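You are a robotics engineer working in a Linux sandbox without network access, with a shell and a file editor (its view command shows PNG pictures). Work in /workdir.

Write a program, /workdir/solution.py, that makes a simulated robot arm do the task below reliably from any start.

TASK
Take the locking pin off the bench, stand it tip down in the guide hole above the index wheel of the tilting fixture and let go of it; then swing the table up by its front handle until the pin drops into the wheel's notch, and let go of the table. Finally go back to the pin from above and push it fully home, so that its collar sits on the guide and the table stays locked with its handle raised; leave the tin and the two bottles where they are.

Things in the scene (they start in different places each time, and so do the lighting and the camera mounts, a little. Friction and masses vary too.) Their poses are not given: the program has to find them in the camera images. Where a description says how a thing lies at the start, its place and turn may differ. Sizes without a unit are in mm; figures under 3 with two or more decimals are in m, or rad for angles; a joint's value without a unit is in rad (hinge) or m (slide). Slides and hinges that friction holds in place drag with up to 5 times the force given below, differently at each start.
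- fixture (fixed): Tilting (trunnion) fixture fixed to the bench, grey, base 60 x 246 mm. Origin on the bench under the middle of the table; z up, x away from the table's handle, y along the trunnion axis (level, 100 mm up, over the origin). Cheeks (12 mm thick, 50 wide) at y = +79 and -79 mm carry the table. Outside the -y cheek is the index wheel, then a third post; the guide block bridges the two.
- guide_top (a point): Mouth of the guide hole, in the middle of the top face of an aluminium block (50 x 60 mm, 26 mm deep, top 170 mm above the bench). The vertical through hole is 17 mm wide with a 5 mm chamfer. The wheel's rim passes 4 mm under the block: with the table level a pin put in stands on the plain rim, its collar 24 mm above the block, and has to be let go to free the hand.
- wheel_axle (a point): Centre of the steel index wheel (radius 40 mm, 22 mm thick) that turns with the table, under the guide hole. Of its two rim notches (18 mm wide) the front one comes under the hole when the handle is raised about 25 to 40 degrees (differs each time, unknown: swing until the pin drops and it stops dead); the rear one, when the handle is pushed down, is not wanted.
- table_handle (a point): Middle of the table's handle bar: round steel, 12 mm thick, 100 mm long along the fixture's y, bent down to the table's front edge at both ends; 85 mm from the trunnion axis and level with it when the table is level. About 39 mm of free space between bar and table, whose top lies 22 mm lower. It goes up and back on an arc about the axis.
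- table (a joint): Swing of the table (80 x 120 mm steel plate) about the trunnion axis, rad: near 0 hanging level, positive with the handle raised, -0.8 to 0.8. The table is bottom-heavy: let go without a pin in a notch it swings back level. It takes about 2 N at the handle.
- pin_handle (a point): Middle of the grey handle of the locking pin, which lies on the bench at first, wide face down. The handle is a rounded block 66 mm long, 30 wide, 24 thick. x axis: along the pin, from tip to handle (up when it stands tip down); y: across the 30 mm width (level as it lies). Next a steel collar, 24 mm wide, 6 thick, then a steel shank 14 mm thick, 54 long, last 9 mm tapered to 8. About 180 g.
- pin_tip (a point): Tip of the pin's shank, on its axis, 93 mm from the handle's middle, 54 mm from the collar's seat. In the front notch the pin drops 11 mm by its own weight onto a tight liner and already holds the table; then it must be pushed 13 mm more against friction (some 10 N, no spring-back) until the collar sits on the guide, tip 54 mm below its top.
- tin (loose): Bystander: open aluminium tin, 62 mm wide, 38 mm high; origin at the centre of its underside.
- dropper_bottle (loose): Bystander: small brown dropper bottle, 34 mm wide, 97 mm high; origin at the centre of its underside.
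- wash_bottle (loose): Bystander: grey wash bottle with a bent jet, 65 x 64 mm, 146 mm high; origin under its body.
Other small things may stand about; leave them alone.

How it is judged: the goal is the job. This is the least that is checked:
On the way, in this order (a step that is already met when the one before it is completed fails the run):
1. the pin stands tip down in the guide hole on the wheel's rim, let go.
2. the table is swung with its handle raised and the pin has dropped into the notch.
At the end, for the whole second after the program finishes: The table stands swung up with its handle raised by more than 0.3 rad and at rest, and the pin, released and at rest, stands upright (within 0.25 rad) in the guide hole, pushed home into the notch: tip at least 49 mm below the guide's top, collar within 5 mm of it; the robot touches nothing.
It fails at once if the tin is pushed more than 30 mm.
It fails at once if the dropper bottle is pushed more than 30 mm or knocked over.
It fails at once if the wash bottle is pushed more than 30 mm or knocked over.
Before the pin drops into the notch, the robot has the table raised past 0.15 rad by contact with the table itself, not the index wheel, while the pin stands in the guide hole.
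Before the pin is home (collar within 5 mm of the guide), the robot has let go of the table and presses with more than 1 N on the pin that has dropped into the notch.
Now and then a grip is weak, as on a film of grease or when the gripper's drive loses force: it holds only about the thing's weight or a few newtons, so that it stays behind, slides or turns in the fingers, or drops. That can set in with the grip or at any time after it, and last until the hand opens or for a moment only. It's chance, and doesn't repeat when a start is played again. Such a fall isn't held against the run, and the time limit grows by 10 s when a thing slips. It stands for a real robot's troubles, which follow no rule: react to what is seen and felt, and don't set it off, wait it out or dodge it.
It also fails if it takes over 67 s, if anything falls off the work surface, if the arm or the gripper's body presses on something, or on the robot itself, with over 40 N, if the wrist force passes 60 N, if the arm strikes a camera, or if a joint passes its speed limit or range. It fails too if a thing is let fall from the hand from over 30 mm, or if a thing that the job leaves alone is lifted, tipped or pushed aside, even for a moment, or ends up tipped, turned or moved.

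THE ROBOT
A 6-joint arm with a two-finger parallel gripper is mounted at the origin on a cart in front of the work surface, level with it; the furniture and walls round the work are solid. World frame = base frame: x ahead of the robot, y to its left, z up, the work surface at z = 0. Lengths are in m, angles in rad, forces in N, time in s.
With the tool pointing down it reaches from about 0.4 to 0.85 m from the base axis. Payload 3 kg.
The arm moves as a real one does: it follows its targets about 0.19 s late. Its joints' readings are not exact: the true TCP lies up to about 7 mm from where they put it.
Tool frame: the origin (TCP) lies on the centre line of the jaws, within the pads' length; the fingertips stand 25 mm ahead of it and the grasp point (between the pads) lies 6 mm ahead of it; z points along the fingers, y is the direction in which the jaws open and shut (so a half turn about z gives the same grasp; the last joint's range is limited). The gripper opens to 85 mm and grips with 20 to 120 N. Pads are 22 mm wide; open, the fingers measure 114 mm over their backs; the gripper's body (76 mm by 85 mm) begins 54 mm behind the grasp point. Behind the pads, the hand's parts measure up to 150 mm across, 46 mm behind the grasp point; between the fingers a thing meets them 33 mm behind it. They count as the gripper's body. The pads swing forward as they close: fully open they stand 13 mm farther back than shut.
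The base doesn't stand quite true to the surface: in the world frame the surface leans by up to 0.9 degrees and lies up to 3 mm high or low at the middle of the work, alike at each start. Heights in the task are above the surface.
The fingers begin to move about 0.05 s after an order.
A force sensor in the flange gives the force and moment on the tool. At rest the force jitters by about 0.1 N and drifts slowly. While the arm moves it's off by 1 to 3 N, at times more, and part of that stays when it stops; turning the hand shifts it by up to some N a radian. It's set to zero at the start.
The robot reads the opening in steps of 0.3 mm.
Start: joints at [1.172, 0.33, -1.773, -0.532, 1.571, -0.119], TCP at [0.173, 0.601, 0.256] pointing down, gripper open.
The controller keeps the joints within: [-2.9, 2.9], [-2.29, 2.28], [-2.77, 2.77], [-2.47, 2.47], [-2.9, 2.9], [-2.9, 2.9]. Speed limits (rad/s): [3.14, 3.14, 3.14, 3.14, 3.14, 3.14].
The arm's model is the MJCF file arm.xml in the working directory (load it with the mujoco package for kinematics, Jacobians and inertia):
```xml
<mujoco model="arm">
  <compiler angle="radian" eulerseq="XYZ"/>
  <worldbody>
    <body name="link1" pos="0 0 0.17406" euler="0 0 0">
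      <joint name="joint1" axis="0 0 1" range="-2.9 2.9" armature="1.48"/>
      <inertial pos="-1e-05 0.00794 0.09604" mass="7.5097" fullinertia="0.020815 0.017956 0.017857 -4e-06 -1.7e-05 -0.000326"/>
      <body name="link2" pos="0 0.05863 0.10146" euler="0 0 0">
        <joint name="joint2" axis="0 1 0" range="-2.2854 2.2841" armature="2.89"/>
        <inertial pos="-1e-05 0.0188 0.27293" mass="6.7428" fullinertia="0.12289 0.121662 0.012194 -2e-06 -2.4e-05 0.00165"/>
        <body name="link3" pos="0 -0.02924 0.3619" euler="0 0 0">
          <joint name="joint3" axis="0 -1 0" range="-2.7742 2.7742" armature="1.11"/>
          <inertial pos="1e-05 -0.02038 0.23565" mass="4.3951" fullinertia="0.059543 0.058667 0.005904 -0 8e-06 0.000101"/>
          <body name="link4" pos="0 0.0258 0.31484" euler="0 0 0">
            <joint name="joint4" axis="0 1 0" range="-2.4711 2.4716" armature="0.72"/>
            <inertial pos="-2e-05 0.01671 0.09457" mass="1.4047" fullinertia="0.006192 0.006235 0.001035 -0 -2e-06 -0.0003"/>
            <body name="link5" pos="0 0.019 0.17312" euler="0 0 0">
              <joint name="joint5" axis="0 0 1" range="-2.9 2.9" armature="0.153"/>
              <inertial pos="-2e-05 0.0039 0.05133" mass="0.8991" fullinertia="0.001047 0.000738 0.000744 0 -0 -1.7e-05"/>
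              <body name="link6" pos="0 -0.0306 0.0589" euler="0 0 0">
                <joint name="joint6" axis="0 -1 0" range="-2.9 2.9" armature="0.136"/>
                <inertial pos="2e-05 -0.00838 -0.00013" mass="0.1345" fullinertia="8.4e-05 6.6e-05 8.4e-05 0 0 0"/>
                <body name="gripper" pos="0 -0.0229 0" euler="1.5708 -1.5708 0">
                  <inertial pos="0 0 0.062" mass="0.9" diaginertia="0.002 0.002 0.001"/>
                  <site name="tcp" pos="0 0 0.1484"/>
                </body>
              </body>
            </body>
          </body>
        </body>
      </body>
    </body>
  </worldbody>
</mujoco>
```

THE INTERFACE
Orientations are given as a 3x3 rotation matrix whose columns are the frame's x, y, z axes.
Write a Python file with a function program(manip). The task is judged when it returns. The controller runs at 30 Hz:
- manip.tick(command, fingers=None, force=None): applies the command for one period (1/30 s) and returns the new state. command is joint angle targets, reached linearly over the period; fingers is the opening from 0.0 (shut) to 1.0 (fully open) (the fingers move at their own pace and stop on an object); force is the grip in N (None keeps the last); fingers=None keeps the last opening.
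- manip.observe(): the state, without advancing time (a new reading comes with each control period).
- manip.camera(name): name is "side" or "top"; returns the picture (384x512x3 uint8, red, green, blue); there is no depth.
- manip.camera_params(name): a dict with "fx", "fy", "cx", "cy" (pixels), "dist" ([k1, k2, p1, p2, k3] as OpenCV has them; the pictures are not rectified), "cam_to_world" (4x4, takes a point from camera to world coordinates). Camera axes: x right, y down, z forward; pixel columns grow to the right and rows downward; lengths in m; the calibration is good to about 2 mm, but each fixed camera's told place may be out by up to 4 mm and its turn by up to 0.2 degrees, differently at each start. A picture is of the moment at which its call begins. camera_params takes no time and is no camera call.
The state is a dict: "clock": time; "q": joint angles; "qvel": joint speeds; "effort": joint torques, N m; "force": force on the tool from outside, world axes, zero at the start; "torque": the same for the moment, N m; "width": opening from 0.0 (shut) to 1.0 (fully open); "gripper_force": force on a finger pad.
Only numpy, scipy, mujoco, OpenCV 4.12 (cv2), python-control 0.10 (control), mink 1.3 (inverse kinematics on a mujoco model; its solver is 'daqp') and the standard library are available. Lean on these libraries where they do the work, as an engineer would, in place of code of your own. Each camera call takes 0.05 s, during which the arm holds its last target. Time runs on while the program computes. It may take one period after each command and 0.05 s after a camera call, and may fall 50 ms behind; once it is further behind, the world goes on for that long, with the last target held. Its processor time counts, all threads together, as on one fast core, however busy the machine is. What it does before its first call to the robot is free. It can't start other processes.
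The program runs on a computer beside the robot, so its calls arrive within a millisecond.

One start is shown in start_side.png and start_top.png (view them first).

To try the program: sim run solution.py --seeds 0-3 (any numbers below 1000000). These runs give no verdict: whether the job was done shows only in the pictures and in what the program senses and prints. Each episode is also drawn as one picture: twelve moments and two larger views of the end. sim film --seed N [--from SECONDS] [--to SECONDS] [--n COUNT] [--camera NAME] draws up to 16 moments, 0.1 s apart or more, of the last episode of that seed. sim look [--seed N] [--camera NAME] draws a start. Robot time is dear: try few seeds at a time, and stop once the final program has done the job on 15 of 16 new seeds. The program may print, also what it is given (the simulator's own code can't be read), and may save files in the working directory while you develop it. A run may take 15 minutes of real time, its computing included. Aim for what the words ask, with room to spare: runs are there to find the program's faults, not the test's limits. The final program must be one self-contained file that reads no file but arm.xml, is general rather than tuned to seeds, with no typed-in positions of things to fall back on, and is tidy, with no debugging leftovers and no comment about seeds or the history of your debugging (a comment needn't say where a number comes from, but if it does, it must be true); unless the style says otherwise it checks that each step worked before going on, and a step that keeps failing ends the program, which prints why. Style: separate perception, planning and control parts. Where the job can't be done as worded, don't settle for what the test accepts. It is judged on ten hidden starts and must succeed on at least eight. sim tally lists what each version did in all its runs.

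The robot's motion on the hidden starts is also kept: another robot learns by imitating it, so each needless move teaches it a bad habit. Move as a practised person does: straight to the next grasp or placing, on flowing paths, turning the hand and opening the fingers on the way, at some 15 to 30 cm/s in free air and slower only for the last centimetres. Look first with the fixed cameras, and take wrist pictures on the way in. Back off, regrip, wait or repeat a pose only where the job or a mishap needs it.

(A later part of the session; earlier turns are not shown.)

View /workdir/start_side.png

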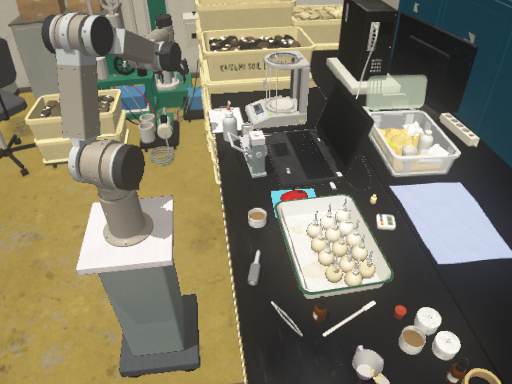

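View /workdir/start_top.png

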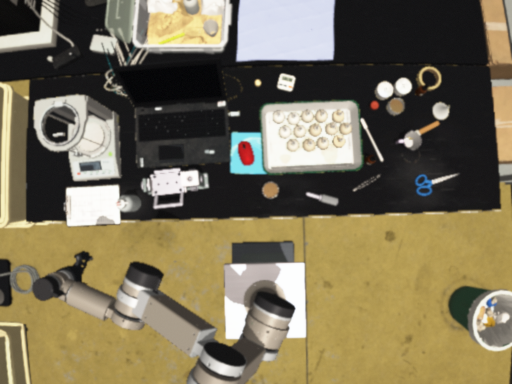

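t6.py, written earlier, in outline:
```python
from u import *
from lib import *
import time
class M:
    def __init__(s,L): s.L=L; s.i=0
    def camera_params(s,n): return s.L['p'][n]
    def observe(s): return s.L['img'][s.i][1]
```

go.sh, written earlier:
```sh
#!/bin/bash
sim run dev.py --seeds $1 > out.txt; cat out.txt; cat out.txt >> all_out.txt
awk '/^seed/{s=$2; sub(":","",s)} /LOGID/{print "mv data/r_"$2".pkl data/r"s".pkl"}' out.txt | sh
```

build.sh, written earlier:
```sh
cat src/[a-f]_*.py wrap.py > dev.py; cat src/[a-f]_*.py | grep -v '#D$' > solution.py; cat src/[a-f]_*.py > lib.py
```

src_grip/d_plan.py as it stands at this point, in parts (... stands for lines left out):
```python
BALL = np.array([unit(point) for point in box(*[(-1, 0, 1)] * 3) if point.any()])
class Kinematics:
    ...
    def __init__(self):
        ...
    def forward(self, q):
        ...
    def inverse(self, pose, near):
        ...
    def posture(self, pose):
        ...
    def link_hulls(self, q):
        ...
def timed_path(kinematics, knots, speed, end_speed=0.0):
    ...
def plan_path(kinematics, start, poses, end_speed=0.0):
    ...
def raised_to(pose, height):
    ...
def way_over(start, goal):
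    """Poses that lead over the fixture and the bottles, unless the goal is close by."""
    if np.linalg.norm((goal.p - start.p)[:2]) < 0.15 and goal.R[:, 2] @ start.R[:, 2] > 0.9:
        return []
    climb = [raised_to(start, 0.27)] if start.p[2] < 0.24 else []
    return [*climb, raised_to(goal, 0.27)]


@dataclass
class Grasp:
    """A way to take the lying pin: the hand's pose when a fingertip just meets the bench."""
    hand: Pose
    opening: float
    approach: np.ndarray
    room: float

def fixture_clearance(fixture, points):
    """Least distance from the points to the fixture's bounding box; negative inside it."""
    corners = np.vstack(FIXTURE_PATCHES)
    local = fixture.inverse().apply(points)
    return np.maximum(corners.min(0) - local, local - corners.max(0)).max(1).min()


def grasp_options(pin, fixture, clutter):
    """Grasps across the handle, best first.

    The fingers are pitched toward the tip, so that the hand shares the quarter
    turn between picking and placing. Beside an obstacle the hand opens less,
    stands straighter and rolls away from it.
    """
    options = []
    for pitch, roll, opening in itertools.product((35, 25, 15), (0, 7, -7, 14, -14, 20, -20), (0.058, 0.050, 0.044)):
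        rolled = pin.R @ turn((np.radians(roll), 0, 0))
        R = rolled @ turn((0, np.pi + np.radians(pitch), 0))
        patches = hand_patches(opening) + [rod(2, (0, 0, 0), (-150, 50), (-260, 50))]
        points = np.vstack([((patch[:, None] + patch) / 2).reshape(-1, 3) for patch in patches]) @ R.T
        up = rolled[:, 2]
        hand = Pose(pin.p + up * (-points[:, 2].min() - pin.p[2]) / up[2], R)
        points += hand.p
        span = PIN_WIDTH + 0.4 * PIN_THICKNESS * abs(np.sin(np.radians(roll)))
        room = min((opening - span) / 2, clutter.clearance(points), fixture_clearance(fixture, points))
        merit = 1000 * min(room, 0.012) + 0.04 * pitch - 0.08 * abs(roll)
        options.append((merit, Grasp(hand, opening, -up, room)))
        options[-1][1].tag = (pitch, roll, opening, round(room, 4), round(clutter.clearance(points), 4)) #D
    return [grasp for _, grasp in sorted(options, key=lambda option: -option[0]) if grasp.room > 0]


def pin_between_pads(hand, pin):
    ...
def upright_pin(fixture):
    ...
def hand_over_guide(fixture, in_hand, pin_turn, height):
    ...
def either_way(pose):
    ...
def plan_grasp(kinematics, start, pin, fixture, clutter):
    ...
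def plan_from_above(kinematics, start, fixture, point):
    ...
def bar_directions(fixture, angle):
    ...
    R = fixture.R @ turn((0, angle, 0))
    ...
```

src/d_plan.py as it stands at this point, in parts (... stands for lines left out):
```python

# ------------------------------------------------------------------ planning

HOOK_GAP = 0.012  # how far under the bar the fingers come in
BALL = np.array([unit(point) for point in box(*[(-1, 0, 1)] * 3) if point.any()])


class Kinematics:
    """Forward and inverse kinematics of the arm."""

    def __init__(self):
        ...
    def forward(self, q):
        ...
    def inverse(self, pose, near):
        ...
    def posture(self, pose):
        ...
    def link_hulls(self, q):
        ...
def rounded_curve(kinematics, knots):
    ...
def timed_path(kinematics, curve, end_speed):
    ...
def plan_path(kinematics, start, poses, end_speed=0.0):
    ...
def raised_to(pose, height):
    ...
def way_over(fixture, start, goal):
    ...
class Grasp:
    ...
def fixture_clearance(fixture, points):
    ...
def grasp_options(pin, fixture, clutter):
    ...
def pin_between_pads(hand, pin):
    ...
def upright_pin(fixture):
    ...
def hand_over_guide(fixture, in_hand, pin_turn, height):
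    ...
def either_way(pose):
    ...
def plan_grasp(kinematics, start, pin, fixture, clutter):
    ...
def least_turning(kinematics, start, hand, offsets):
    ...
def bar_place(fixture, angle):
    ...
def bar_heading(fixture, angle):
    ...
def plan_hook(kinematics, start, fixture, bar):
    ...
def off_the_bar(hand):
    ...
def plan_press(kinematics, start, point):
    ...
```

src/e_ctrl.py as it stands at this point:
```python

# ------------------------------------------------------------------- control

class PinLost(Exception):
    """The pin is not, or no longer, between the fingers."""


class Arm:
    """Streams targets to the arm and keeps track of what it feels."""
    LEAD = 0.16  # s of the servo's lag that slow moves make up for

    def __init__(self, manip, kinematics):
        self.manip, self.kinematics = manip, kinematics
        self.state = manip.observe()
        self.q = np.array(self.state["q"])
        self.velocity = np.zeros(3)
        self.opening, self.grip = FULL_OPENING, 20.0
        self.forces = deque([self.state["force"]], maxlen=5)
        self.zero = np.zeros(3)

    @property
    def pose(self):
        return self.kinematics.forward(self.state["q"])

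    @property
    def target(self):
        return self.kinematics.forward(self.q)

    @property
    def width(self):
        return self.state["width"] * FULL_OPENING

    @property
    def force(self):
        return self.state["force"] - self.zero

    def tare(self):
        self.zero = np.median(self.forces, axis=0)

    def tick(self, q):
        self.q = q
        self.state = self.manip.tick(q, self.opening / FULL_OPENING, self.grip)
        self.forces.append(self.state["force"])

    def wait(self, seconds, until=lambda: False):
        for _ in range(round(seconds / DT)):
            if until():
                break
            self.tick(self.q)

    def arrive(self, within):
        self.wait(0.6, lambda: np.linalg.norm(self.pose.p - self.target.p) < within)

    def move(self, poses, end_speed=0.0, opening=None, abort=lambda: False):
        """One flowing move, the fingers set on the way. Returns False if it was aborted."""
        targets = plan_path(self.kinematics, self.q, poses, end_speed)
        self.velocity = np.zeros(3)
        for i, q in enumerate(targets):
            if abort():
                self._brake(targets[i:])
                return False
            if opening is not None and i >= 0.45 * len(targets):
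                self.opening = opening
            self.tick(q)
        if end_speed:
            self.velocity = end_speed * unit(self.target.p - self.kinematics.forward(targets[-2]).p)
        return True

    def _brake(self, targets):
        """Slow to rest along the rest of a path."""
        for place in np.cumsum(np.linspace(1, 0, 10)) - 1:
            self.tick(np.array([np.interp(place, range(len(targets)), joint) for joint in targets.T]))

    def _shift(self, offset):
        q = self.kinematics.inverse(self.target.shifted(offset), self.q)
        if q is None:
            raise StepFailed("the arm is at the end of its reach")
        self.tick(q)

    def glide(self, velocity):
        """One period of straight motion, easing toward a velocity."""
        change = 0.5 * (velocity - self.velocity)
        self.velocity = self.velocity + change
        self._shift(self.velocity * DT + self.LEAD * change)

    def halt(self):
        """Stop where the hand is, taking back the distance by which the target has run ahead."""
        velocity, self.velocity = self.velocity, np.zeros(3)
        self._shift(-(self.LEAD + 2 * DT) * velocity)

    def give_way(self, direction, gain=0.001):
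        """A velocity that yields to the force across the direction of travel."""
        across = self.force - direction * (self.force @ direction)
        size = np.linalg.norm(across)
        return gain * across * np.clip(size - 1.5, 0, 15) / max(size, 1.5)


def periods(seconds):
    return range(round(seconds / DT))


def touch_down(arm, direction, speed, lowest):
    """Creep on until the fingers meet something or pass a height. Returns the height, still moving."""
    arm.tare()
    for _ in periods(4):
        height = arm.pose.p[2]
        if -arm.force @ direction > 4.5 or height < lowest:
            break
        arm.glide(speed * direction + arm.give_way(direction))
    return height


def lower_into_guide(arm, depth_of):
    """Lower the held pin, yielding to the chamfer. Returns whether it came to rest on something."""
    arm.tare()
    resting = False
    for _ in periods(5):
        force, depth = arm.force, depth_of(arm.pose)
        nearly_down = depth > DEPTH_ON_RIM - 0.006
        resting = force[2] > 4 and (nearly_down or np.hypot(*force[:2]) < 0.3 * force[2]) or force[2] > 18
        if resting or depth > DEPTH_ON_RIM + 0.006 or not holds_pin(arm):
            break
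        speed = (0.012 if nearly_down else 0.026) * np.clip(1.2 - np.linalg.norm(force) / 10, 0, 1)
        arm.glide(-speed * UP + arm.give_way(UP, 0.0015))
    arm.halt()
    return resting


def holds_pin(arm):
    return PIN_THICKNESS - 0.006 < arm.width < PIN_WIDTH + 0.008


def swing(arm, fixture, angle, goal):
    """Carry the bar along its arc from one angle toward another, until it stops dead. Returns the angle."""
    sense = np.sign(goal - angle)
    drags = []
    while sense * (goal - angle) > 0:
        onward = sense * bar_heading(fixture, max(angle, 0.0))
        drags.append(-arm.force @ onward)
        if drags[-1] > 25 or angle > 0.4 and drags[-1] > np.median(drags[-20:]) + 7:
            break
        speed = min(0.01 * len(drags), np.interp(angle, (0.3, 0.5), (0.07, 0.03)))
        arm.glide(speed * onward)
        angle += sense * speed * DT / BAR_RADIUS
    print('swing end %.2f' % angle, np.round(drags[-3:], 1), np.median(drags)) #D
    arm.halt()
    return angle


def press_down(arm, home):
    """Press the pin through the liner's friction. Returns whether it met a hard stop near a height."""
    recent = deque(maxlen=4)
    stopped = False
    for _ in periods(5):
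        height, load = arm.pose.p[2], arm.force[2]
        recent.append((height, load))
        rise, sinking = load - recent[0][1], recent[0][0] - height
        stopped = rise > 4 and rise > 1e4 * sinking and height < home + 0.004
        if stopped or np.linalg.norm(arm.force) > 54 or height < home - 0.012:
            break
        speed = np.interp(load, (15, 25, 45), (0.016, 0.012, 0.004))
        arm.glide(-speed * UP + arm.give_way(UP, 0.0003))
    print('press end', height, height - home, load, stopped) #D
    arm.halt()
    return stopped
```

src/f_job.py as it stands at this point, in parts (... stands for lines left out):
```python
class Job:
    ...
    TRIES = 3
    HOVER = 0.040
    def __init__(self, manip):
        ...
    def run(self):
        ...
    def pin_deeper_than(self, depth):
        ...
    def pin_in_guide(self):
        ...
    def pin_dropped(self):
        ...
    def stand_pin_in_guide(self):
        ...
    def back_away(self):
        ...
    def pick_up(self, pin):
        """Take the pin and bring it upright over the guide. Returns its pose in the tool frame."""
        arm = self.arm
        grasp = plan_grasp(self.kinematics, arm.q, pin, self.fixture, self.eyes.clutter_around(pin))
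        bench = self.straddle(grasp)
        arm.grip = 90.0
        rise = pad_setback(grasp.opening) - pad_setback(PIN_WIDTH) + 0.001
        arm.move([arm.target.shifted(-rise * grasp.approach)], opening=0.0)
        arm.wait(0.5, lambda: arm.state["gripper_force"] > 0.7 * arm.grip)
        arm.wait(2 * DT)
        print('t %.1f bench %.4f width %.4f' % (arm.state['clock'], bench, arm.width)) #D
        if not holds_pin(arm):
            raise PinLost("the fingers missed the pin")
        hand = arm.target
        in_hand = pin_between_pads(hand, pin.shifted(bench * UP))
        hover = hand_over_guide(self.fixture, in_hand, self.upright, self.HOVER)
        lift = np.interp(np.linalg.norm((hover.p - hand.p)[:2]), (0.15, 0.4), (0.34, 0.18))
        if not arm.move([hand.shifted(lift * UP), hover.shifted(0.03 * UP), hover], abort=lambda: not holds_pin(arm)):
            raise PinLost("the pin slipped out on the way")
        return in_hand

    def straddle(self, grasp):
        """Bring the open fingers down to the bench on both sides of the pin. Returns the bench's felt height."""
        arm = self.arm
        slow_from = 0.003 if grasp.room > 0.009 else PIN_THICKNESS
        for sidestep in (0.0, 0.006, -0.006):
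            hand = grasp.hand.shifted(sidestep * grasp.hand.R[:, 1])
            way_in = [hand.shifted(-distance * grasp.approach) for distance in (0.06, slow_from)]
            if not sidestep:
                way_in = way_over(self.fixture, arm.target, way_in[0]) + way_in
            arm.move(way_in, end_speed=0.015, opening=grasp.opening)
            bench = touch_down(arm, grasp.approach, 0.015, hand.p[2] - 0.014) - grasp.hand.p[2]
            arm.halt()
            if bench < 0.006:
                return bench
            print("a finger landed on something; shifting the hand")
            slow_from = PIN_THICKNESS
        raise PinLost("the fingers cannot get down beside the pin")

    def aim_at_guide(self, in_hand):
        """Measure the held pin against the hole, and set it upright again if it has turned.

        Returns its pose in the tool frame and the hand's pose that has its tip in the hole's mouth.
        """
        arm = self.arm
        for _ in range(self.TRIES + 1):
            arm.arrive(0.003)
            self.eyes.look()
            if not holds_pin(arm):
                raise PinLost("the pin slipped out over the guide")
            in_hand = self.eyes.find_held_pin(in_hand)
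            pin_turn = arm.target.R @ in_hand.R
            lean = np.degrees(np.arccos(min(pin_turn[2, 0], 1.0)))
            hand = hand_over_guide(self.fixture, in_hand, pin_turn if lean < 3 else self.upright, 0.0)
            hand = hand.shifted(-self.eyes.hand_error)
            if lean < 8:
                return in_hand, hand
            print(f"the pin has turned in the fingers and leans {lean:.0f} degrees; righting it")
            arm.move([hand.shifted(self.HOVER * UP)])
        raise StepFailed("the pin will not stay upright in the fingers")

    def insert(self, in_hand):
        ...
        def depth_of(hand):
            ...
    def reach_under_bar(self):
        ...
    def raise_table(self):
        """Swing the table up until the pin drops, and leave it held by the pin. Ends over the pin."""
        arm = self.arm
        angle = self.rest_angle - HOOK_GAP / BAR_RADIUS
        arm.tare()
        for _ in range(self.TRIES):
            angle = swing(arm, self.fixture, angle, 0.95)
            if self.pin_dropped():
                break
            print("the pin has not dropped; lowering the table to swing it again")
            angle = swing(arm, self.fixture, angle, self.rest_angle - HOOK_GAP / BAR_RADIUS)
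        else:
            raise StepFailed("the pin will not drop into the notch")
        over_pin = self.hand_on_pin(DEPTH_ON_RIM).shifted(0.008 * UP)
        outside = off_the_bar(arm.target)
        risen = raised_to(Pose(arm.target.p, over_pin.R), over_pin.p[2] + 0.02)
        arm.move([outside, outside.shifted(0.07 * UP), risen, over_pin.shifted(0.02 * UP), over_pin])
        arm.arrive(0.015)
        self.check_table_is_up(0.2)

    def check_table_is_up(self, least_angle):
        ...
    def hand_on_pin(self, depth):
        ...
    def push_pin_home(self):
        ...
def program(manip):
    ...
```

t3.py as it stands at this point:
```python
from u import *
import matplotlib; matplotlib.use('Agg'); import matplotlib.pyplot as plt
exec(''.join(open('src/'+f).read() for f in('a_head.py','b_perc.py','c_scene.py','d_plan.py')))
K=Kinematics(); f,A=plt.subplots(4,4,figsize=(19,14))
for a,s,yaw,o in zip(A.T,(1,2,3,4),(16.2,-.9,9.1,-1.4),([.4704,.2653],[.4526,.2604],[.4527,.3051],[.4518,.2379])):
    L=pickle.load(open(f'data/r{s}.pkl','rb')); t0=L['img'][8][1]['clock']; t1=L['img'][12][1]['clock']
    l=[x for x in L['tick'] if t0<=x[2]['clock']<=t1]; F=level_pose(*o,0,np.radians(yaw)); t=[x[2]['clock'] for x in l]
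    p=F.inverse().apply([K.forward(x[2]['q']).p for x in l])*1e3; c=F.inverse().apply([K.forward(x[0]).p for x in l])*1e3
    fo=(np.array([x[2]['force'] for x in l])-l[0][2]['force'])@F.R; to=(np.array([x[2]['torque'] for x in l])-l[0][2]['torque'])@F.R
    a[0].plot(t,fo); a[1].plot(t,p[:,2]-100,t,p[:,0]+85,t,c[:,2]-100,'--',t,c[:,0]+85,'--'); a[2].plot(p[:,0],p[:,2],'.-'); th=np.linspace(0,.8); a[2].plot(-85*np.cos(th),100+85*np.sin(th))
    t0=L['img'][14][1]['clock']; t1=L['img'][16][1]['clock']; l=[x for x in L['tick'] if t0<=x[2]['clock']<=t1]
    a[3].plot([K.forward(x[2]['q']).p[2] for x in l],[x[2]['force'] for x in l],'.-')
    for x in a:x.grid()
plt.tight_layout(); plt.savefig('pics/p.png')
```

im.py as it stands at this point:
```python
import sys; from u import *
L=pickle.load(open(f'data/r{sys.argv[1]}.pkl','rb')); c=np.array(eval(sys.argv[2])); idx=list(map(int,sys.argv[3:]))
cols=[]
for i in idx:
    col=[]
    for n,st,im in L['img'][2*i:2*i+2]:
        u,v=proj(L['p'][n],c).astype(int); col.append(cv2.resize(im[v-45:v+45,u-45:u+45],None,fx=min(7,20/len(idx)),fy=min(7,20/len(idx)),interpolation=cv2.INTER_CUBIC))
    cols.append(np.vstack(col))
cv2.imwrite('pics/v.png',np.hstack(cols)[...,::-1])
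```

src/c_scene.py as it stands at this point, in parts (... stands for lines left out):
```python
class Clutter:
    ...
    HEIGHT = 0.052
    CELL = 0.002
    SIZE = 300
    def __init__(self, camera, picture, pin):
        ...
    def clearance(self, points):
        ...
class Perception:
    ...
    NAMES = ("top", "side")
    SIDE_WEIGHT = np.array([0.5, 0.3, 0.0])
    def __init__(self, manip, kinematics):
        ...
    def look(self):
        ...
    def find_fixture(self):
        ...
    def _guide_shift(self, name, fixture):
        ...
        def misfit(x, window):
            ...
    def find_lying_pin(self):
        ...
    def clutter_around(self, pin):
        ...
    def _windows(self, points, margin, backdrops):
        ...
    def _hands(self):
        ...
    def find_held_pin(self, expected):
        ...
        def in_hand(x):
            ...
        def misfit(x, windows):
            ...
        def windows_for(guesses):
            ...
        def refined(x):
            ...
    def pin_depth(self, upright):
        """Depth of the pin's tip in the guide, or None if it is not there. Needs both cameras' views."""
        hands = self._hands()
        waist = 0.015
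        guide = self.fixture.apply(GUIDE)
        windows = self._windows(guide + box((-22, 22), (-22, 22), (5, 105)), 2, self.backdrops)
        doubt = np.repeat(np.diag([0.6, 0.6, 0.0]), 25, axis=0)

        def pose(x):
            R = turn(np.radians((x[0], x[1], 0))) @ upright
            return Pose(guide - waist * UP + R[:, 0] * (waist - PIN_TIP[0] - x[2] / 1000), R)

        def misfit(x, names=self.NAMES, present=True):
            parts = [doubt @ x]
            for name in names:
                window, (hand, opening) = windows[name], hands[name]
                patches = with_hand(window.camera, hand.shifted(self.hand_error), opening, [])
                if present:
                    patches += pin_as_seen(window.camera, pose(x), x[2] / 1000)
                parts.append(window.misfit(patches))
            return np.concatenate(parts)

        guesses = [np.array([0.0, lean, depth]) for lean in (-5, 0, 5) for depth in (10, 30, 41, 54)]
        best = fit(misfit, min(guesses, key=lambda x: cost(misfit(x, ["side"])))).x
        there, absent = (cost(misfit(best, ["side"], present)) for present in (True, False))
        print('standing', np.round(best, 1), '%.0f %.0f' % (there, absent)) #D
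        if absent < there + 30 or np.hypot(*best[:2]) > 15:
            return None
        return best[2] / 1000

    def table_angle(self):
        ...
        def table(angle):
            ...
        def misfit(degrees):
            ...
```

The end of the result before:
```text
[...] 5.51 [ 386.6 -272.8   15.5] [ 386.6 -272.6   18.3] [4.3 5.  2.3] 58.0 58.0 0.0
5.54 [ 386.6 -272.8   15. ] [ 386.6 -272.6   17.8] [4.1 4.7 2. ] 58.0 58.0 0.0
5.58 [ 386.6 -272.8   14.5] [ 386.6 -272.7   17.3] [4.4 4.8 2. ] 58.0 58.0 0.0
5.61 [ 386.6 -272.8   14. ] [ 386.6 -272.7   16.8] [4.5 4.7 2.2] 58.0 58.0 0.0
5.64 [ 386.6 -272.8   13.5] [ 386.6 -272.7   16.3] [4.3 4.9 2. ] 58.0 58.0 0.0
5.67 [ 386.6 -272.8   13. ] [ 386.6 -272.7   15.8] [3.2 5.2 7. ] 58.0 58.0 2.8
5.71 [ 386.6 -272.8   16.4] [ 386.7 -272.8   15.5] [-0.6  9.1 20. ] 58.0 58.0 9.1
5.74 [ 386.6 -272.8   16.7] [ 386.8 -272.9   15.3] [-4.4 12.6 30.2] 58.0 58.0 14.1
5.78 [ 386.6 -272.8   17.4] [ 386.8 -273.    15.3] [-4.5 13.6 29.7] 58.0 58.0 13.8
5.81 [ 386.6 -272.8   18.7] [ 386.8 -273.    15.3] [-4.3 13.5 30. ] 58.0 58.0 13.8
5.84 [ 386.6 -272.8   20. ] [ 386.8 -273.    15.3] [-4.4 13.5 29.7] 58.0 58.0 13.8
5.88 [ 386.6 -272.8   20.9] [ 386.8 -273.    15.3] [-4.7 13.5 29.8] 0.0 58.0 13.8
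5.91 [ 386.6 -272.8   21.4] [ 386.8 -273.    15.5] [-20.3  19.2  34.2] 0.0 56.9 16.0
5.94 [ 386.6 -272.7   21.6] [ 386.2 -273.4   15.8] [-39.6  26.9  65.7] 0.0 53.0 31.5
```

```bash
cd /workdir; python - <<'E'
s=open('src/d_plan.py').read()
s=s.replace("(-points[:, 2].min() - pin.p[2])","(FINGER_FLOOR - points[:, 2].min() - pin.p[2])")
s=s.replace("HOOK_GAP =","FINGER_FLOOR = -0.003  # lowest modelled fingertip height; the bench is felt at -6 to -8 mm\nHOOK_GAP =")
s=s.replace("the hand's pose when a fingertip just meets the bench.","the hand's pose with its fingertips just clear of the bench.")
open('src/d_plan.py','w').write(s)
s=open('src/e_ctrl.py').read()
s=s.replace('''def lower_into_guide''','''def close_on_pin(arm):
    """Shut the fingers, rising if their forward swing brings them onto the bench."""
    arm.grip = 90.0
    for _ in periods(2):
        pressed = arm.force[2] > 5
        if arm.state["gripper_force"] > 0.5 * arm.grip or arm.opening < PIN_THICKNESS - 0.012:
            break
        if not pressed:
            arm.opening -= 0.09 * DT
        arm.glide(0.012 * pressed * UP)
    arm.opening = 0.0
    arm.wait(2 * DT)


def lower_into_guide''')
open('src/e_ctrl.py','w').write(s)
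s=open('src/f_job.py').read()
a=s.index('        bench = self.straddle'); b=s.index('        if not holds_pin(arm):\n            raise PinLost("the fingers missed')
s=s[:a]+'''        self.straddle(grasp)
        close_on_pin(arm)
        print('t %.1f z %.4f width %.4f' % (arm.state['clock'], arm.pose.p[2], arm.width), arm.force, arm.state['gripper_force']) #D
'''+s[b:]
s=s.replace("pin.shifted(bench * UP)","pin")
s=s.replace('''down to the bench on both sides of the pin. Returns the bench's felt height."""''','''down on both sides of the pin."""''')
s=s.replace('''            bench = touch_down(arm, grasp.approach, 0.015, hand.p[2] - 0.014) - grasp.hand.p[2]
            arm.halt()
            if bench < 0.006:
                return bench
''','''            height = touch_down(arm, grasp.approach, 0.015, grasp.hand.p[2] + 0.0005)
            arm.halt()
            if height < grasp.hand.p[2] + 0.006:
                return
''').replace("slow_from = 0.003 if","slow_from = 0.002 if")
open('src/f_job.py','w').write(s)
E
sh build.sh; ./go.sh 8-11; ./go.sh 15-18
```

```text
seed 8: ran (22.12 s, 0.42 s of it while the program computed)
  peaks (forces smoothed over 0.04 s; joint_speed as a share of its limit): {'wrist_N': 39.17, 'joint_speed': 0.44}
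  printed:
    fixture [0.4626 0.345  0.    ] yaw 0.23 q 0.98 [ 0.0014 -0.0123  0.    ]
    pin [ 0.3869 -0.2747  0.012 ] [-0.4557 -0.8901] q 0.98
    grasp (35, 0, 0.058, np.float64(0.014), np.float64(0.0674))
    t 5.7 z 0.0189 width 0.0284 [-17.8534   9.9631  27.5071] 87.99265552573956
    held [ 2.4 -6.7  7.  -7.6 -1.4 -2.2] 654.0670320507434 [ 0.  0. -8.] 790.6998519750558
    t 11.7 ins [-0.0009  0.002  -0.0295] True [-3.718  -1.4579 11.2092]
    hook heading 45.0
    standing [-1.7 -7.9 30.6] 52 161
    swing end 0.72 [6.4 7.7 9.9] 1.8520588327483951
    standing [ 3.2 -8.3 39.6] 69 138
    t 18.1 angle 0.44
    press end 0.26288495835384373 0.002011901228600843 27.790557694588536 True
    t 20.7 angle 0.43
    done: the pin is home and the table is locked with its handle raised
    LOGID 5b8a19
seed 9: ran (21.56 s, 0.36 s of it while the program computed)
  peaks (forces smoothed over 0.04 s; joint_speed as a share of its limit): {'wrist_N': 34.47, 'joint_speed': 0.55}
  printed:
    fixture [0.4526 0.2796 0.    ] yaw 0.22 q 0.97 [-0.011  -0.0034  0.    ]
    pin [ 0.4361 -0.0795  0.012 ] [-0.5084 -0.8611] q 0.98
    grasp (35, 0, 0.058, np.float64(0.014), np.float64(0.0154))
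    t 5.4 z 0.0219 width 0.0281 [ 0.0001 -0.2595 -2.5333] 89.05563712120056
    held [ 1.7 -2.   8.4 -3.6 -3.5  1.3] 695.3511842913009 [0. 0. 8.] 780.1834224209942
    t 10.8 ins [-0.0012  0.0005 -0.0297] True [-7.4614 -0.9852 12.7304]
    hook heading 45.0
    standing [ -2.  -10.1  29.9] 56 175
    swing end 0.75 [5.9 7.8 9.5] 1.5199464525371262
    standing [ 1.3 -8.8 40.1] 59 231
    t 17.6 angle 0.47
    press end 0.2628354320514559 0.0021415942137681387 26.494551791242678 True
    t 20.2 angle 0.46
    done: the pin is home and the table is locked with its handle raised
    LOGID 9378f6
seed 10: ran (21.88 s, 0.35 s of it while the program computed)
  peaks (forces smoothed over 0.04 s; joint_speed as a share of its limit): {'wrist_N': 34.43, 'joint_speed': 0.46}
  printed:
    fixture [0.4538 0.2796 0.    ] yaw 0.00 q 0.98 [-0.0021  0.0012  0.    ]
    pin [ 0.3966 -0.2195  0.012 ] [-0.3046 -0.9525] q 0.98
    grasp (35, 0, 0.058, np.float64(0.014), np.float64(0.0491))
    t 5.7 z 0.0210 width 0.0281 [-0.1376  0.9388 -2.2849] 89.74481463432312
    held [ 1.8 -0.8  8.8 -5.7 -1.6 -1.7] 403.92252720106035 [ 0.  0. -8.] 488.29619207566515
    t 11.3 ins [-0.0006  0.0009 -0.0302] True [-5.2134  0.2496 10.2428]
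    hook heading 45.0
    standing [-3.8 -8.4 30.4] 47 198
    swing end 0.80 [ 7.3  9.4 12.5] 2.197436766077211
    standing [ 0.5 -8.7 41.6] 48 200
    t 17.9 angle 0.48
    press end 0.2629852502348299 0.0022324465620015 26.934989353993032 True
    t 20.5 angle 0.48
    done: the pin is home and the table is locked with its handle raised
    LOGID c111d0
seed 11: ran (21.96 s, 0.33 s of it while the program computed)
  peaks (forces smoothed over 0.04 s; joint_speed as a share of its limit): {'wrist_N': 42.98, 'joint_speed': 0.46}
  printed:
    fixture [0.4183 0.3281 0.    ] yaw -0.04 q 0.92 [0.0057 0.0023 0.    ]
    pin [ 0.399  -0.2408  0.012 ] [-0.0504 -0.9987] q 0.98
    grasp (35, 0, 0.058, np.float64(0.014), np.float64(0.0367))
    t 5.5 z 0.0189 width 0.0284 [-16.6383   7.1183  38.7368] 86.40787476673722
    held [-0.8 -2.1  8.  -6.3 -1.8 -2.7] 488.2844875291945 [ 0.  0. -8.] 576.6936846877129
    t 11.4 ins [-0.0039  0.003  -0.0283] True [-0.2831 -2.3566  8.3354]
    hook heading 45.0
    standing [ 5.4 -7.5 27.4] 53 93
    swing end 0.85 [ 4.   7.2 15.3] 1.9934109046421498
    standing [ 2.  -7.9 38.1] 67 137
    t 18.0 angle 0.55
    press end 0.263392399627692 0.0019469186842655528 26.843022599281063 True
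    t 20.6 angle 0.55
    done: the pin is home and the table is locked with its handle raised
    LOGID 79f506
seed 8 drawn, picture: /workdir/pics/film_34_8.png
seed 9 drawn, picture: /workdir/pics/film_34_9.png
seed 10 drawn, picture: /workdir/pics/film_34_10.png
seed 11 drawn, picture: /workdir/pics/film_34_11.png
4 run
seed 15: ran (22.58 s, 0.32 s of it while the program computed)
  peaks (forces smoothed over 0.04 s; joint_speed as a share of its limit): {'wrist_N': 35.59, 'joint_speed': 0.45}
  printed:
    fixture [0.4034 0.2787 0.    ] yaw -0.03 q 0.95 [-0.0005 -0.0085  0.    ]
    pin [ 0.4658 -0.2453  0.012 ] [-0.0354 -0.9994] q 0.97
    grasp (35, 20, 0.044, np.float64(0.0033), np.float64(0.0033))
    t 6.7 z 0.0305 width 0.0276 [-2.8535 -3.1345 16.0174] 85.20335633307695
    held [ 0.9 -2.3  8.1 -7.7 -1.8 -2.3] 713.4062618949617 [ 0.  0. -8.] 798.7385259809221
    t 12.2 ins [ 0.0004  0.0001 -0.031 ] True [-2.0812  0.774   8.6236]
    hook heading 45.0
    standing [ 0.2  1.7 30.6] 79 185
    swing end 0.79 [ 7.7  8.4 12.3] 1.8488636160548002
    standing [-1.  -7.9 43.4] 177 301
    t 18.6 angle 0.47
    press end 0.2633997370167154 0.002178578904716344 27.50642556268727 True
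    t 21.2 angle 0.46
    done: the pin is home and the table is locked with its handle raised
    LOGID 358321
seed 16: ran (21.06 s, 0.33 s of it while the program computed)
  peaks (forces smoothed over 0.04 s; joint_speed as a share of its limit): {'wrist_N': 38.16, 'joint_speed': 0.46}
  printed:
    fixture [0.4779 0.3283 0.    ] yaw 0.07 q 0.97 [ 0.0015 -0.0061  0.    ]
    pin [ 0.4187 -0.1244  0.012 ] [-0.1776 -0.9841] q 0.98
    grasp (35, 0, 0.058, np.float64(0.014), np.float64(0.0207))
    t 5.1 z 0.0195 width 0.0284 [-17.4137   5.1111  18.1562] 88.8957592472434
    held [  0.3  -7.    8.9 -11.3  -1.7  -1.6] 786.6357341364637 [-18.   0.  -8.] 937.8442889331359
    t 10.6 ins [-0.001   0.0004 -0.0295] True [-6.8857 -0.154  11.3512]
    hook heading 45.0
    standing [ 0.9  0.7 31.6] 72 217
    swing end 0.76 [6.  6.8 9.8] 1.6853059941352155
    standing [ 3.  -8.6 39.1] 86 177
    t 17.1 angle 0.46
    press end 0.2627841728242777 0.0018660645345581206 26.118226775022094 True
    t 19.7 angle 0.46
    done: the pin is home and the table is locked with its handle raised
    LOGID ddeaa5
seed 17: ran (22.02 s, 0.23 s of it while the program computed)
  peaks (forces smoothed over 0.04 s; joint_speed as a share of its limit): {'wrist_N': 33.07, 'joint_speed': 0.45}
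  printed:
    fixture [0.4741 0.2753 0.    ] yaw 0.08 q 0.97 [-0.0016 -0.0136  0.    ]
    pin [ 0.412 -0.302  0.012] [-0.1688 -0.9856] q 0.98
    grasp (35, 0, 0.058, np.float64(0.014), np.float64(0.0282))
    t 5.7 z 0.0191 width 0.0284 [-2.7115  2.2692 17.0959] 88.02814043825492
    held [-2.8 -5.4  9.1 -8.6 -5.  -0.4] 644.8980138658051 [0. 0. 8.] 774.5845094918673
    t 11.3 ins [-0.0008 -0.0005 -0.029 ] True [-4.348  -1.7756  9.8328]
    hook heading 45.0
    standing [ 1.5  1.5 29.3] 48 227
    swing end 0.84 [ 6.6  9.1 12.9] 2.1145199419794016
    standing [ 3.8 -8.3 36.5] 60 313
    t 18.1 angle 0.55
    press end 0.2628122331605354 0.0019749976626649013 24.41997921506219 True
    t 20.6 angle 0.55
    done: the pin is home and the table is locked with its handle raised
    LOGID 7f202f
seed 18: ran (1.59 s, 0.19 s of it while the program computed)
  peaks (forces smoothed over 0.04 s; joint_speed as a share of its limit): {'wrist_N': 0.02, 'joint_speed': 0.0}
  printed:
    fixture [0.4569 0.3065 0.    ] yaw -0.02 q 0.98 [-0.0042 -0.0008  0.    ]
    pin [ 0.4668 -0.2123  0.012 ] [-0.0605 -0.9982] q 0.98
    stopped: the pin lies where the hand cannot take it
    LOGID ccce92
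seed 15 drawn, picture: /workdir/pics/film_38_15.png
seed 16 drawn, picture: /workdir/pics/film_38_16.png
seed 17 drawn, picture: /workdir/pics/film_38_17.png
4 run
```

```bash
cd /workdir; cat > t8.py <<'E'
from t6 import *
import sys, matplotlib; matplotlib.use('Agg'); import matplotlib.pyplot as plt
f,A=plt.subplots(1,2,figsize=(18,7))
for a,s in zip(A,sys.argv[1:]):
    L=pickle.load(open(f'data/r{s}.pkl','rb')); e=Perception(M(L),K); e.look(); F=e.find_fixture(); P=e.find_lying_pin(); c=e.clutter_around(P)
    v=e.cameras['top'].plan_view(e.pictures['top'],c.corner,(300,300),.002); a.imshow(v); a.contour(c.distances,[0],colors='m'); a.plot(150,150,'r+'); a.set_xlim(220,90); a.set_ylim(110,200); print(c.clearance(P.p[None]))
plt.tight_layout(); plt.savefig('pics/v.png')
E
python t8.py 18 15
```

View /workdir/pics/v.png

```text
fixture [0.4569 0.3065 0.    ] yaw -0.02 q 0.98 [-0.0042 -0.0008  0.    ]
pin [ 0.4668 -0.2123  0.012 ] [-0.0605 -0.9982] q 0.98
0.032
fixture [0.4034 0.2787 0.    ] yaw -0.03 q 0.95 [-0.0005 -0.0085  0.    ]
pin [ 0.4658 -0.2453  0.012 ] [-0.0354 -0.9994] q 0.97
0.03544009029333872
```

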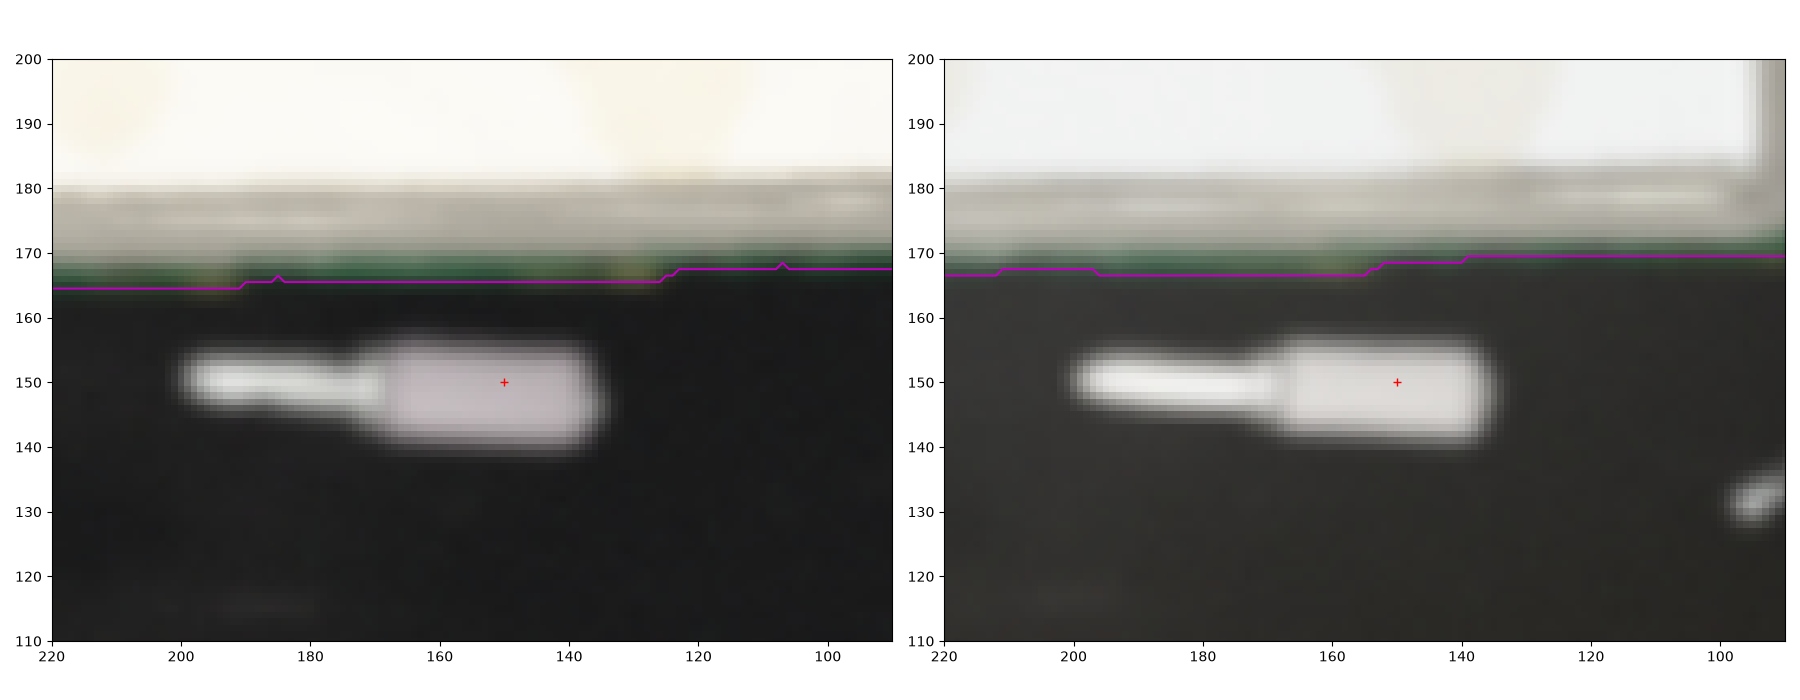

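```bash
cd /workdir; python - <<'E'
s=open('src/d_plan.py').read()
s=s.replace('''    for pitch, roll, opening in itertools.product((35, 25, 15), (0, 7, -7, 14, -14, 20, -20), (0.058, 0.050, 0.044)):
''','''    outlines = {opening: hand_points(opening) for opening in (0.056, 0.050, 0.045, 0.041)}
    shut = hand_points(PIN_WIDTH)
    for pitch, roll, opening in itertools.product((35, 25, 15), (0, 7, -7, 14, -14, 20, -20), outlines):
''')
a=s.index('        patches = hand_patches(opening) + [rod'); b=s.index('        points += hand.p')
s=s[:a]+'''        points = outlines[opening] @ R.T
        lowest = min(points[:, 2].min(), (shut @ R[2]).min())
        up = rolled[:, 2]
        hand = Pose(pin.p + up * (FINGER_FLOOR - lowest - pin.p[2]) / up[2], R)
'''+s[b:]
s=s.replace('def grasp_options','''def hand_points(opening):
    """Points all over the gripper and the wrist behind it, in the tool frame."""
    patches = hand_patches(opening) + [rod(2, (0, 0, 0), (-150, 50), (-260, 50))]
    return np.unique(np.vstack([((patch[:, None] + patch) / 2).reshape(-1, 3) for patch in patches]), axis=0)


def grasp_options''').replace("if grasp.room > 0]","if grasp.room > -0.007]")
open('src/d_plan.py','w').write(s)
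s=open('src/c_scene.py').read().replace("there + 30","there + 10"); open('src/c_scene.py','w').write(s)
s=open('src/f_job.py').read()
s=s.replace('''            print("the pin has not dropped; lowering the table to swing it again")
            angle = swing(arm, self.fixture, angle, self.rest_angle - HOOK_GAP / BAR_RADIUS)
''','''            print("the pin is not seen to have dropped; letting the table back")
            angle = swing(arm, self.fixture, angle, self.rest_angle)
            arm.wait(0.3)
            self.eyes.look()
            if self.eyes.table_angle() > 0.28:
                break
''')
open('src/f_job.py','w').write(s)
E
sh build.sh; ./go.sh 18-25
```

```text
seed 18: ran (22.42 s, 0.35 s of it while the program computed)
  peaks (forces smoothed over 0.04 s; joint_speed as a share of its limit): {'wrist_N': 28.14, 'joint_speed': 0.45}
  printed:
    fixture [0.4569 0.3065 0.    ] yaw -0.02 q 0.98 [-0.0042 -0.0008  0.    ]
    pin [ 0.4668 -0.2123  0.012 ] [-0.0605 -0.9982] q 0.98
    grasp (35, 20, 0.041, np.float64(0.0001), np.float64(0.0001))
    t 6.5 z 0.0298 width 0.0279 [-1.3253 -2.9027 15.0526] 85.3897101804614
    held [ 0.5 -2.3 12.2 -5.2 -1.  -0.1] 966.8757777860111 [ -18.    0. -104.] 1041.331908478206
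      -> [ 0.5 -2.3 12.2 -5.2 -1.  -0.1] 966.8757777860111
    t 12.1 ins [-0.0001 -0.0002 -0.0286] True [-2.9371 -3.0089  8.8859]
    hook heading 45.0
    standing [ 0.5  2.  29.9] 75 215
    swing end 0.73 [ 6.4  6.  10.2] 2.171674307058778
    standing [ 1.5 -8.3 40.8] 92 319
    t 18.4 angle 0.41
    press end 0.2625675484935259 0.0018889901201026849 21.523404646022072 True
    t 21.0 angle 0.40
    done: the pin is home and the table is locked with its handle raised
    LOGID ccce92
seed 19: ran (21.35 s, 0.32 s of it while the program computed)
  peaks (forces smoothed over 0.04 s; joint_speed as a share of its limit): {'wrist_N': 33.06, 'joint_speed': 0.46}
  printed:
    fixture [0.4309 0.3169 0.    ] yaw -0.03 q 0.94 [-0.002  -0.0097  0.    ]
    pin [ 0.4124 -0.1976  0.012 ] [-0.3728 -0.9279] q 0.97
    grasp (35, 0, 0.056, np.float64(0.013), np.float64(0.0377))
    t 5.3 z 0.0224 width 0.0281 [-4.4344  3.7802 25.5609] 87.34073996543884
    held [ 2.8 -2.3  9.  -2.9 -2.8 -0.2] 592.7997483016632 [ 0.  0. -8.] 748.1546285972818
    t 10.8 ins [-0.0006 -0.0008 -0.0286] True [-4.4392 -3.3743 10.6168]
    hook heading 45.0
    standing [ 3.  -8.3 29.6] 80 272
    swing end 0.84 [ 6.1  8.3 11.5] 1.6180078352781997
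    standing [-1.1 -8.3 42.3] 80 286
    t 17.4 angle 0.53
    press end 0.26334142722225856 0.0021508396980666755 25.55265428503944 True
    t 19.9 angle 0.52
    done: the pin is home and the table is locked with its handle raised
    LOGID 83cdf5
seed 20: ran (23.4 s, 0.53 s of it while the program computed)
  peaks (forces smoothed over 0.04 s; joint_speed as a share of its limit): {'wrist_N': 36.9, 'joint_speed': 0.47}
  printed:
    fixture [0.4125 0.3347 0.    ] yaw 0.13 q 0.89 [ 0.0027 -0.0075  0.    ]
    pin [ 0.4224 -0.2429  0.012 ] [ 0.0175 -0.9998] q 0.98
    grasp (35, 0, 0.056, np.float64(0.013), np.float64(0.0178))
    t 5.5 z 0.0225 width 0.0281 [-3.4614  3.0556 18.7886] 87.81333088874817
    held [  1.5  -7.2   5.3 -10.7   5.8   6.6] 1008.0774162455219 [-18.   0.  -8.] 1011.0933728580358
      -> [  1.6  -7.2   5.4 -14.7  -1.5  -8.1] 979.4715355665837
    the pin has turned in the fingers and leans 8 degrees; righting it
    held [ 0.3 -0.3 -0.2  2.1 -2.5  5.8] 973.399452655231 [0. 0. 8.] 997.902649548141
    t 12.9 ins [-0.0029  0.0051 -0.0311] True [ 0.2184 -3.2441  8.835 ]
    hook heading 45.0
    standing [ 1.3 -4.8 30.1] 62 211
    swing end 0.80 [ 5.7  7.7 10.8] 1.68762874626317
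    standing [ 2.1 -7.3 40. ] 64 188
    t 19.4 angle 0.51
    press end 0.2634071695478626 0.0019291647265835543 29.344396178391783 True
    t 22.0 angle -0.73
    stopped: the pin does not hold the table up: it stands at -0.73 rad
    LOGID 8f9037
seed 21: ran (18.81 s, 0.31 s of it while the program computed)
  peaks (forces smoothed over 0.04 s; joint_speed as a share of its limit): {'wrist_N': 44.98, 'joint_speed': 0.45}
  printed:
    fixture [0.4196 0.3005 0.    ] yaw -0.02 q 0.94 [-0.0082 -0.0147  0.    ]
    pin [ 0.4204 -0.193   0.012 ] [-0.0304 -0.9995] q 0.98
    grasp (35, 0, 0.056, np.float64(0.013), np.float64(0.0174))
    t 5.3 z 0.0225 width 0.0281 [-10.8664  -4.2078  44.0093] 86.46416902542114
    held [ 0.9 -1.9  8.3 -8.  -3.2 -2.4] 574.7650423384594 [ 0.  0. -8.] 694.8228592146868
    t 11.0 ins [-0.0018  0.0017 -0.0311] True [-4.0143  0.2928 10.2811]
    hook heading 45.0
    standing [ 1.  -5.9 28.5] 76 192
    swing end 0.77 [ 6.6  8.6 11.3] 2.1135241141306436
    standing [-0.9 -8.  42.2] 126 251
    t 17.4 angle -0.52
    stopped: the pin does not hold the table up: it stands at -0.52 rad
    LOGID b4c7bd
seed 22: ran (21.82 s, 0.35 s of it while the program computed)
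  peaks (forces smoothed over 0.04 s; joint_speed as a share of its limit): {'wrist_N': 32.63, 'joint_speed': 0.46}
  printed:
    fixture [0.3948 0.3597 0.    ] yaw 0.18 q 0.93 [-0.0009 -0.0014  0.    ]
    pin [ 0.4003 -0.2772  0.012 ] [-0.5432 -0.8396] q 0.97
    grasp (35, 0, 0.056, np.float64(0.013), np.float64(0.0555))
    t 5.6 z 0.0224 width 0.0281 [-5.2122  4.4913 25.117 ] 87.34267830848694
    held [ 1.1 -4.   8.3 -6.6 -4.3 -0.1] 565.0385590874901 [ 0.  0. -8.] 736.3228240982505
    t 11.4 ins [-0.0005 -0.0009 -0.0278] True [-4.3852 -4.9239 12.3706]
    hook heading 45.0
    standing [ 5.  -8.6 33.5] 83 439
    swing end 0.79 [ 6.8  7.9 10.1] 2.109906359844051
    standing [ 3.5 -8.5 40.2] 84 393
    t 17.9 angle 0.81
    press end 0.2634599280584497 0.0021270310438736284 24.434353192272543 True
    t 20.4 angle 0.51
    done: the pin is home and the table is locked with its handle raised
    LOGID ecab5e
seed 23: ran (22.1 s, 0.27 s of it while the program computed)
  peaks (forces smoothed over 0.04 s; joint_speed as a share of its limit): {'wrist_N': 31.71, 'joint_speed': 0.45}
  printed:
    fixture [0.4394 0.2626 0.    ] yaw -0.02 q 0.95 [-0.0053 -0.0027  0.    ]
    pin [ 0.4578 -0.1953  0.012 ] [ 0.0142 -0.9999] q 0.98
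    grasp (35, 20, 0.045, np.float64(0.0058), np.float64(0.0058))
    t 6.5 z 0.0305 width 0.0276 [-0.7835 -0.7226  8.4217] 85.02286434173584
    held [ 0.2 -5.1  9.6 -9.  -2.7 -0.6] 479.7584356311916 [-18.   0.  -8.] 597.5982801134287
    t 11.7 ins [ 0.0002  0.0001 -0.0287] True [-0.0532 -0.2029  7.2092]
    hook heading 45.0
    standing [ 0.1  1.8 29. ] 80 372
    swing end 0.76 [ 6.6  7.1 10.3] 2.1131758651361716
    standing [-0.5 -8.1 39.5] 95 293
    t 18.2 angle 0.46
    press end 0.2630721684459714 0.0019441579529491104 23.14511801582556 True
    t 20.7 angle 0.45
    done: the pin is home and the table is locked with its handle raised
    LOGID 4232f9
seed 24: ran (22.13 s, 0.37 s of it while the program computed)
  peaks (forces smoothed over 0.04 s; joint_speed as a share of its limit): {'wrist_N': 34.04, 'joint_speed': 0.47}
  printed:
    fixture [0.4597 0.3649 0.    ] yaw 0.13 q 0.97 [ 0.0006 -0.0217  0.    ]
    pin [ 0.3795 -0.2868  0.012 ] [-0.2622 -0.965 ] q 0.98
    grasp (35, 0, 0.056, np.float64(0.013), np.float64(0.0671))
    t 5.6 z 0.0225 width 0.0281 [-5.1232  5.1152 25.7171] 87.43482828140259
    held [-1.8 -3.8  6.6 -3.6 -4.  -2.7] 843.6610804420104 [ 0.  0. -8.] 981.405705537732
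    t 11.7 ins [-0.0023  0.0009 -0.0296] True [-0.9935 -1.1266  7.298 ]
    hook heading 45.0
    standing [ 1.4 -0.3 28.8] 67 231
    swing end 0.76 [ 6.2  6.8 10.3] 2.3597416233295876
    standing [ 4.1 -8.6 38.8] 106 264
    t 18.1 angle 0.50
    press end 0.2629075849864563 0.0016859976324385961 26.437202459663098 True
    t 20.7 angle 0.49
    done: the pin is home and the table is locked with its handle raised
    LOGID 33a869
seed 25: ran (21.17 s, 0.37 s of it while the program computed)
  peaks (forces smoothed over 0.04 s; joint_speed as a share of its limit): {'wrist_N': 34.29, 'joint_speed': 0.46}
  printed:
    fixture [0.4087 0.3057 0.    ] yaw 0.08 q 0.93 [0.0043 0.0045 0.    ]
    pin [ 0.414 -0.132  0.012] [-0.3289 -0.9444] q 0.97
    grasp (35, 0, 0.056, np.float64(0.013), np.float64(0.0326))
    t 5.2 z 0.0224 width 0.0281 [-4.9526  2.4138 19.2348] 87.64222383499146
    held [ 0.5 -2.5  8.8 -4.7 -4.1 -0. ] 446.1121986713376 [0. 0. 8.] 586.0599799286683
    t 10.5 ins [-0.0004 -0.0006 -0.0282] True [-5.531  -5.1244 12.6447]
    hook heading 45.0
    standing [ 1.2  2.2 30. ] 40 256
    swing end 0.85 [ 3.4  5.2 18.8] 2.4028736166952074
    standing [ 0.9 -6.8 42.5] 74 191
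    t 17.2 angle 0.60
    press end 0.26341541629978854 0.0020397222864720344 26.069676121267378 True
    t 19.8 angle 0.60
    done: the pin is home and the table is locked with its handle raised
    LOGID 652dec
seed 18 drawn, picture: /workdir/pics/film_46_18.png
seed 19 drawn, picture: /workdir/pics/film_46_19.png
seed 20 drawn, picture: /workdir/pics/film_46_20.png
seed 21 drawn, picture: /workdir/pics/film_46_21.png
seed 22 drawn, picture: /workdir/pics/film_46_22.png
seed 23 drawn, picture: /workdir/pics/film_46_23.png
seed 24 drawn, picture: /workdir/pics/film_46_24.png
seed 25 drawn, picture: /workdir/pics/film_46_25.png
8 run
```

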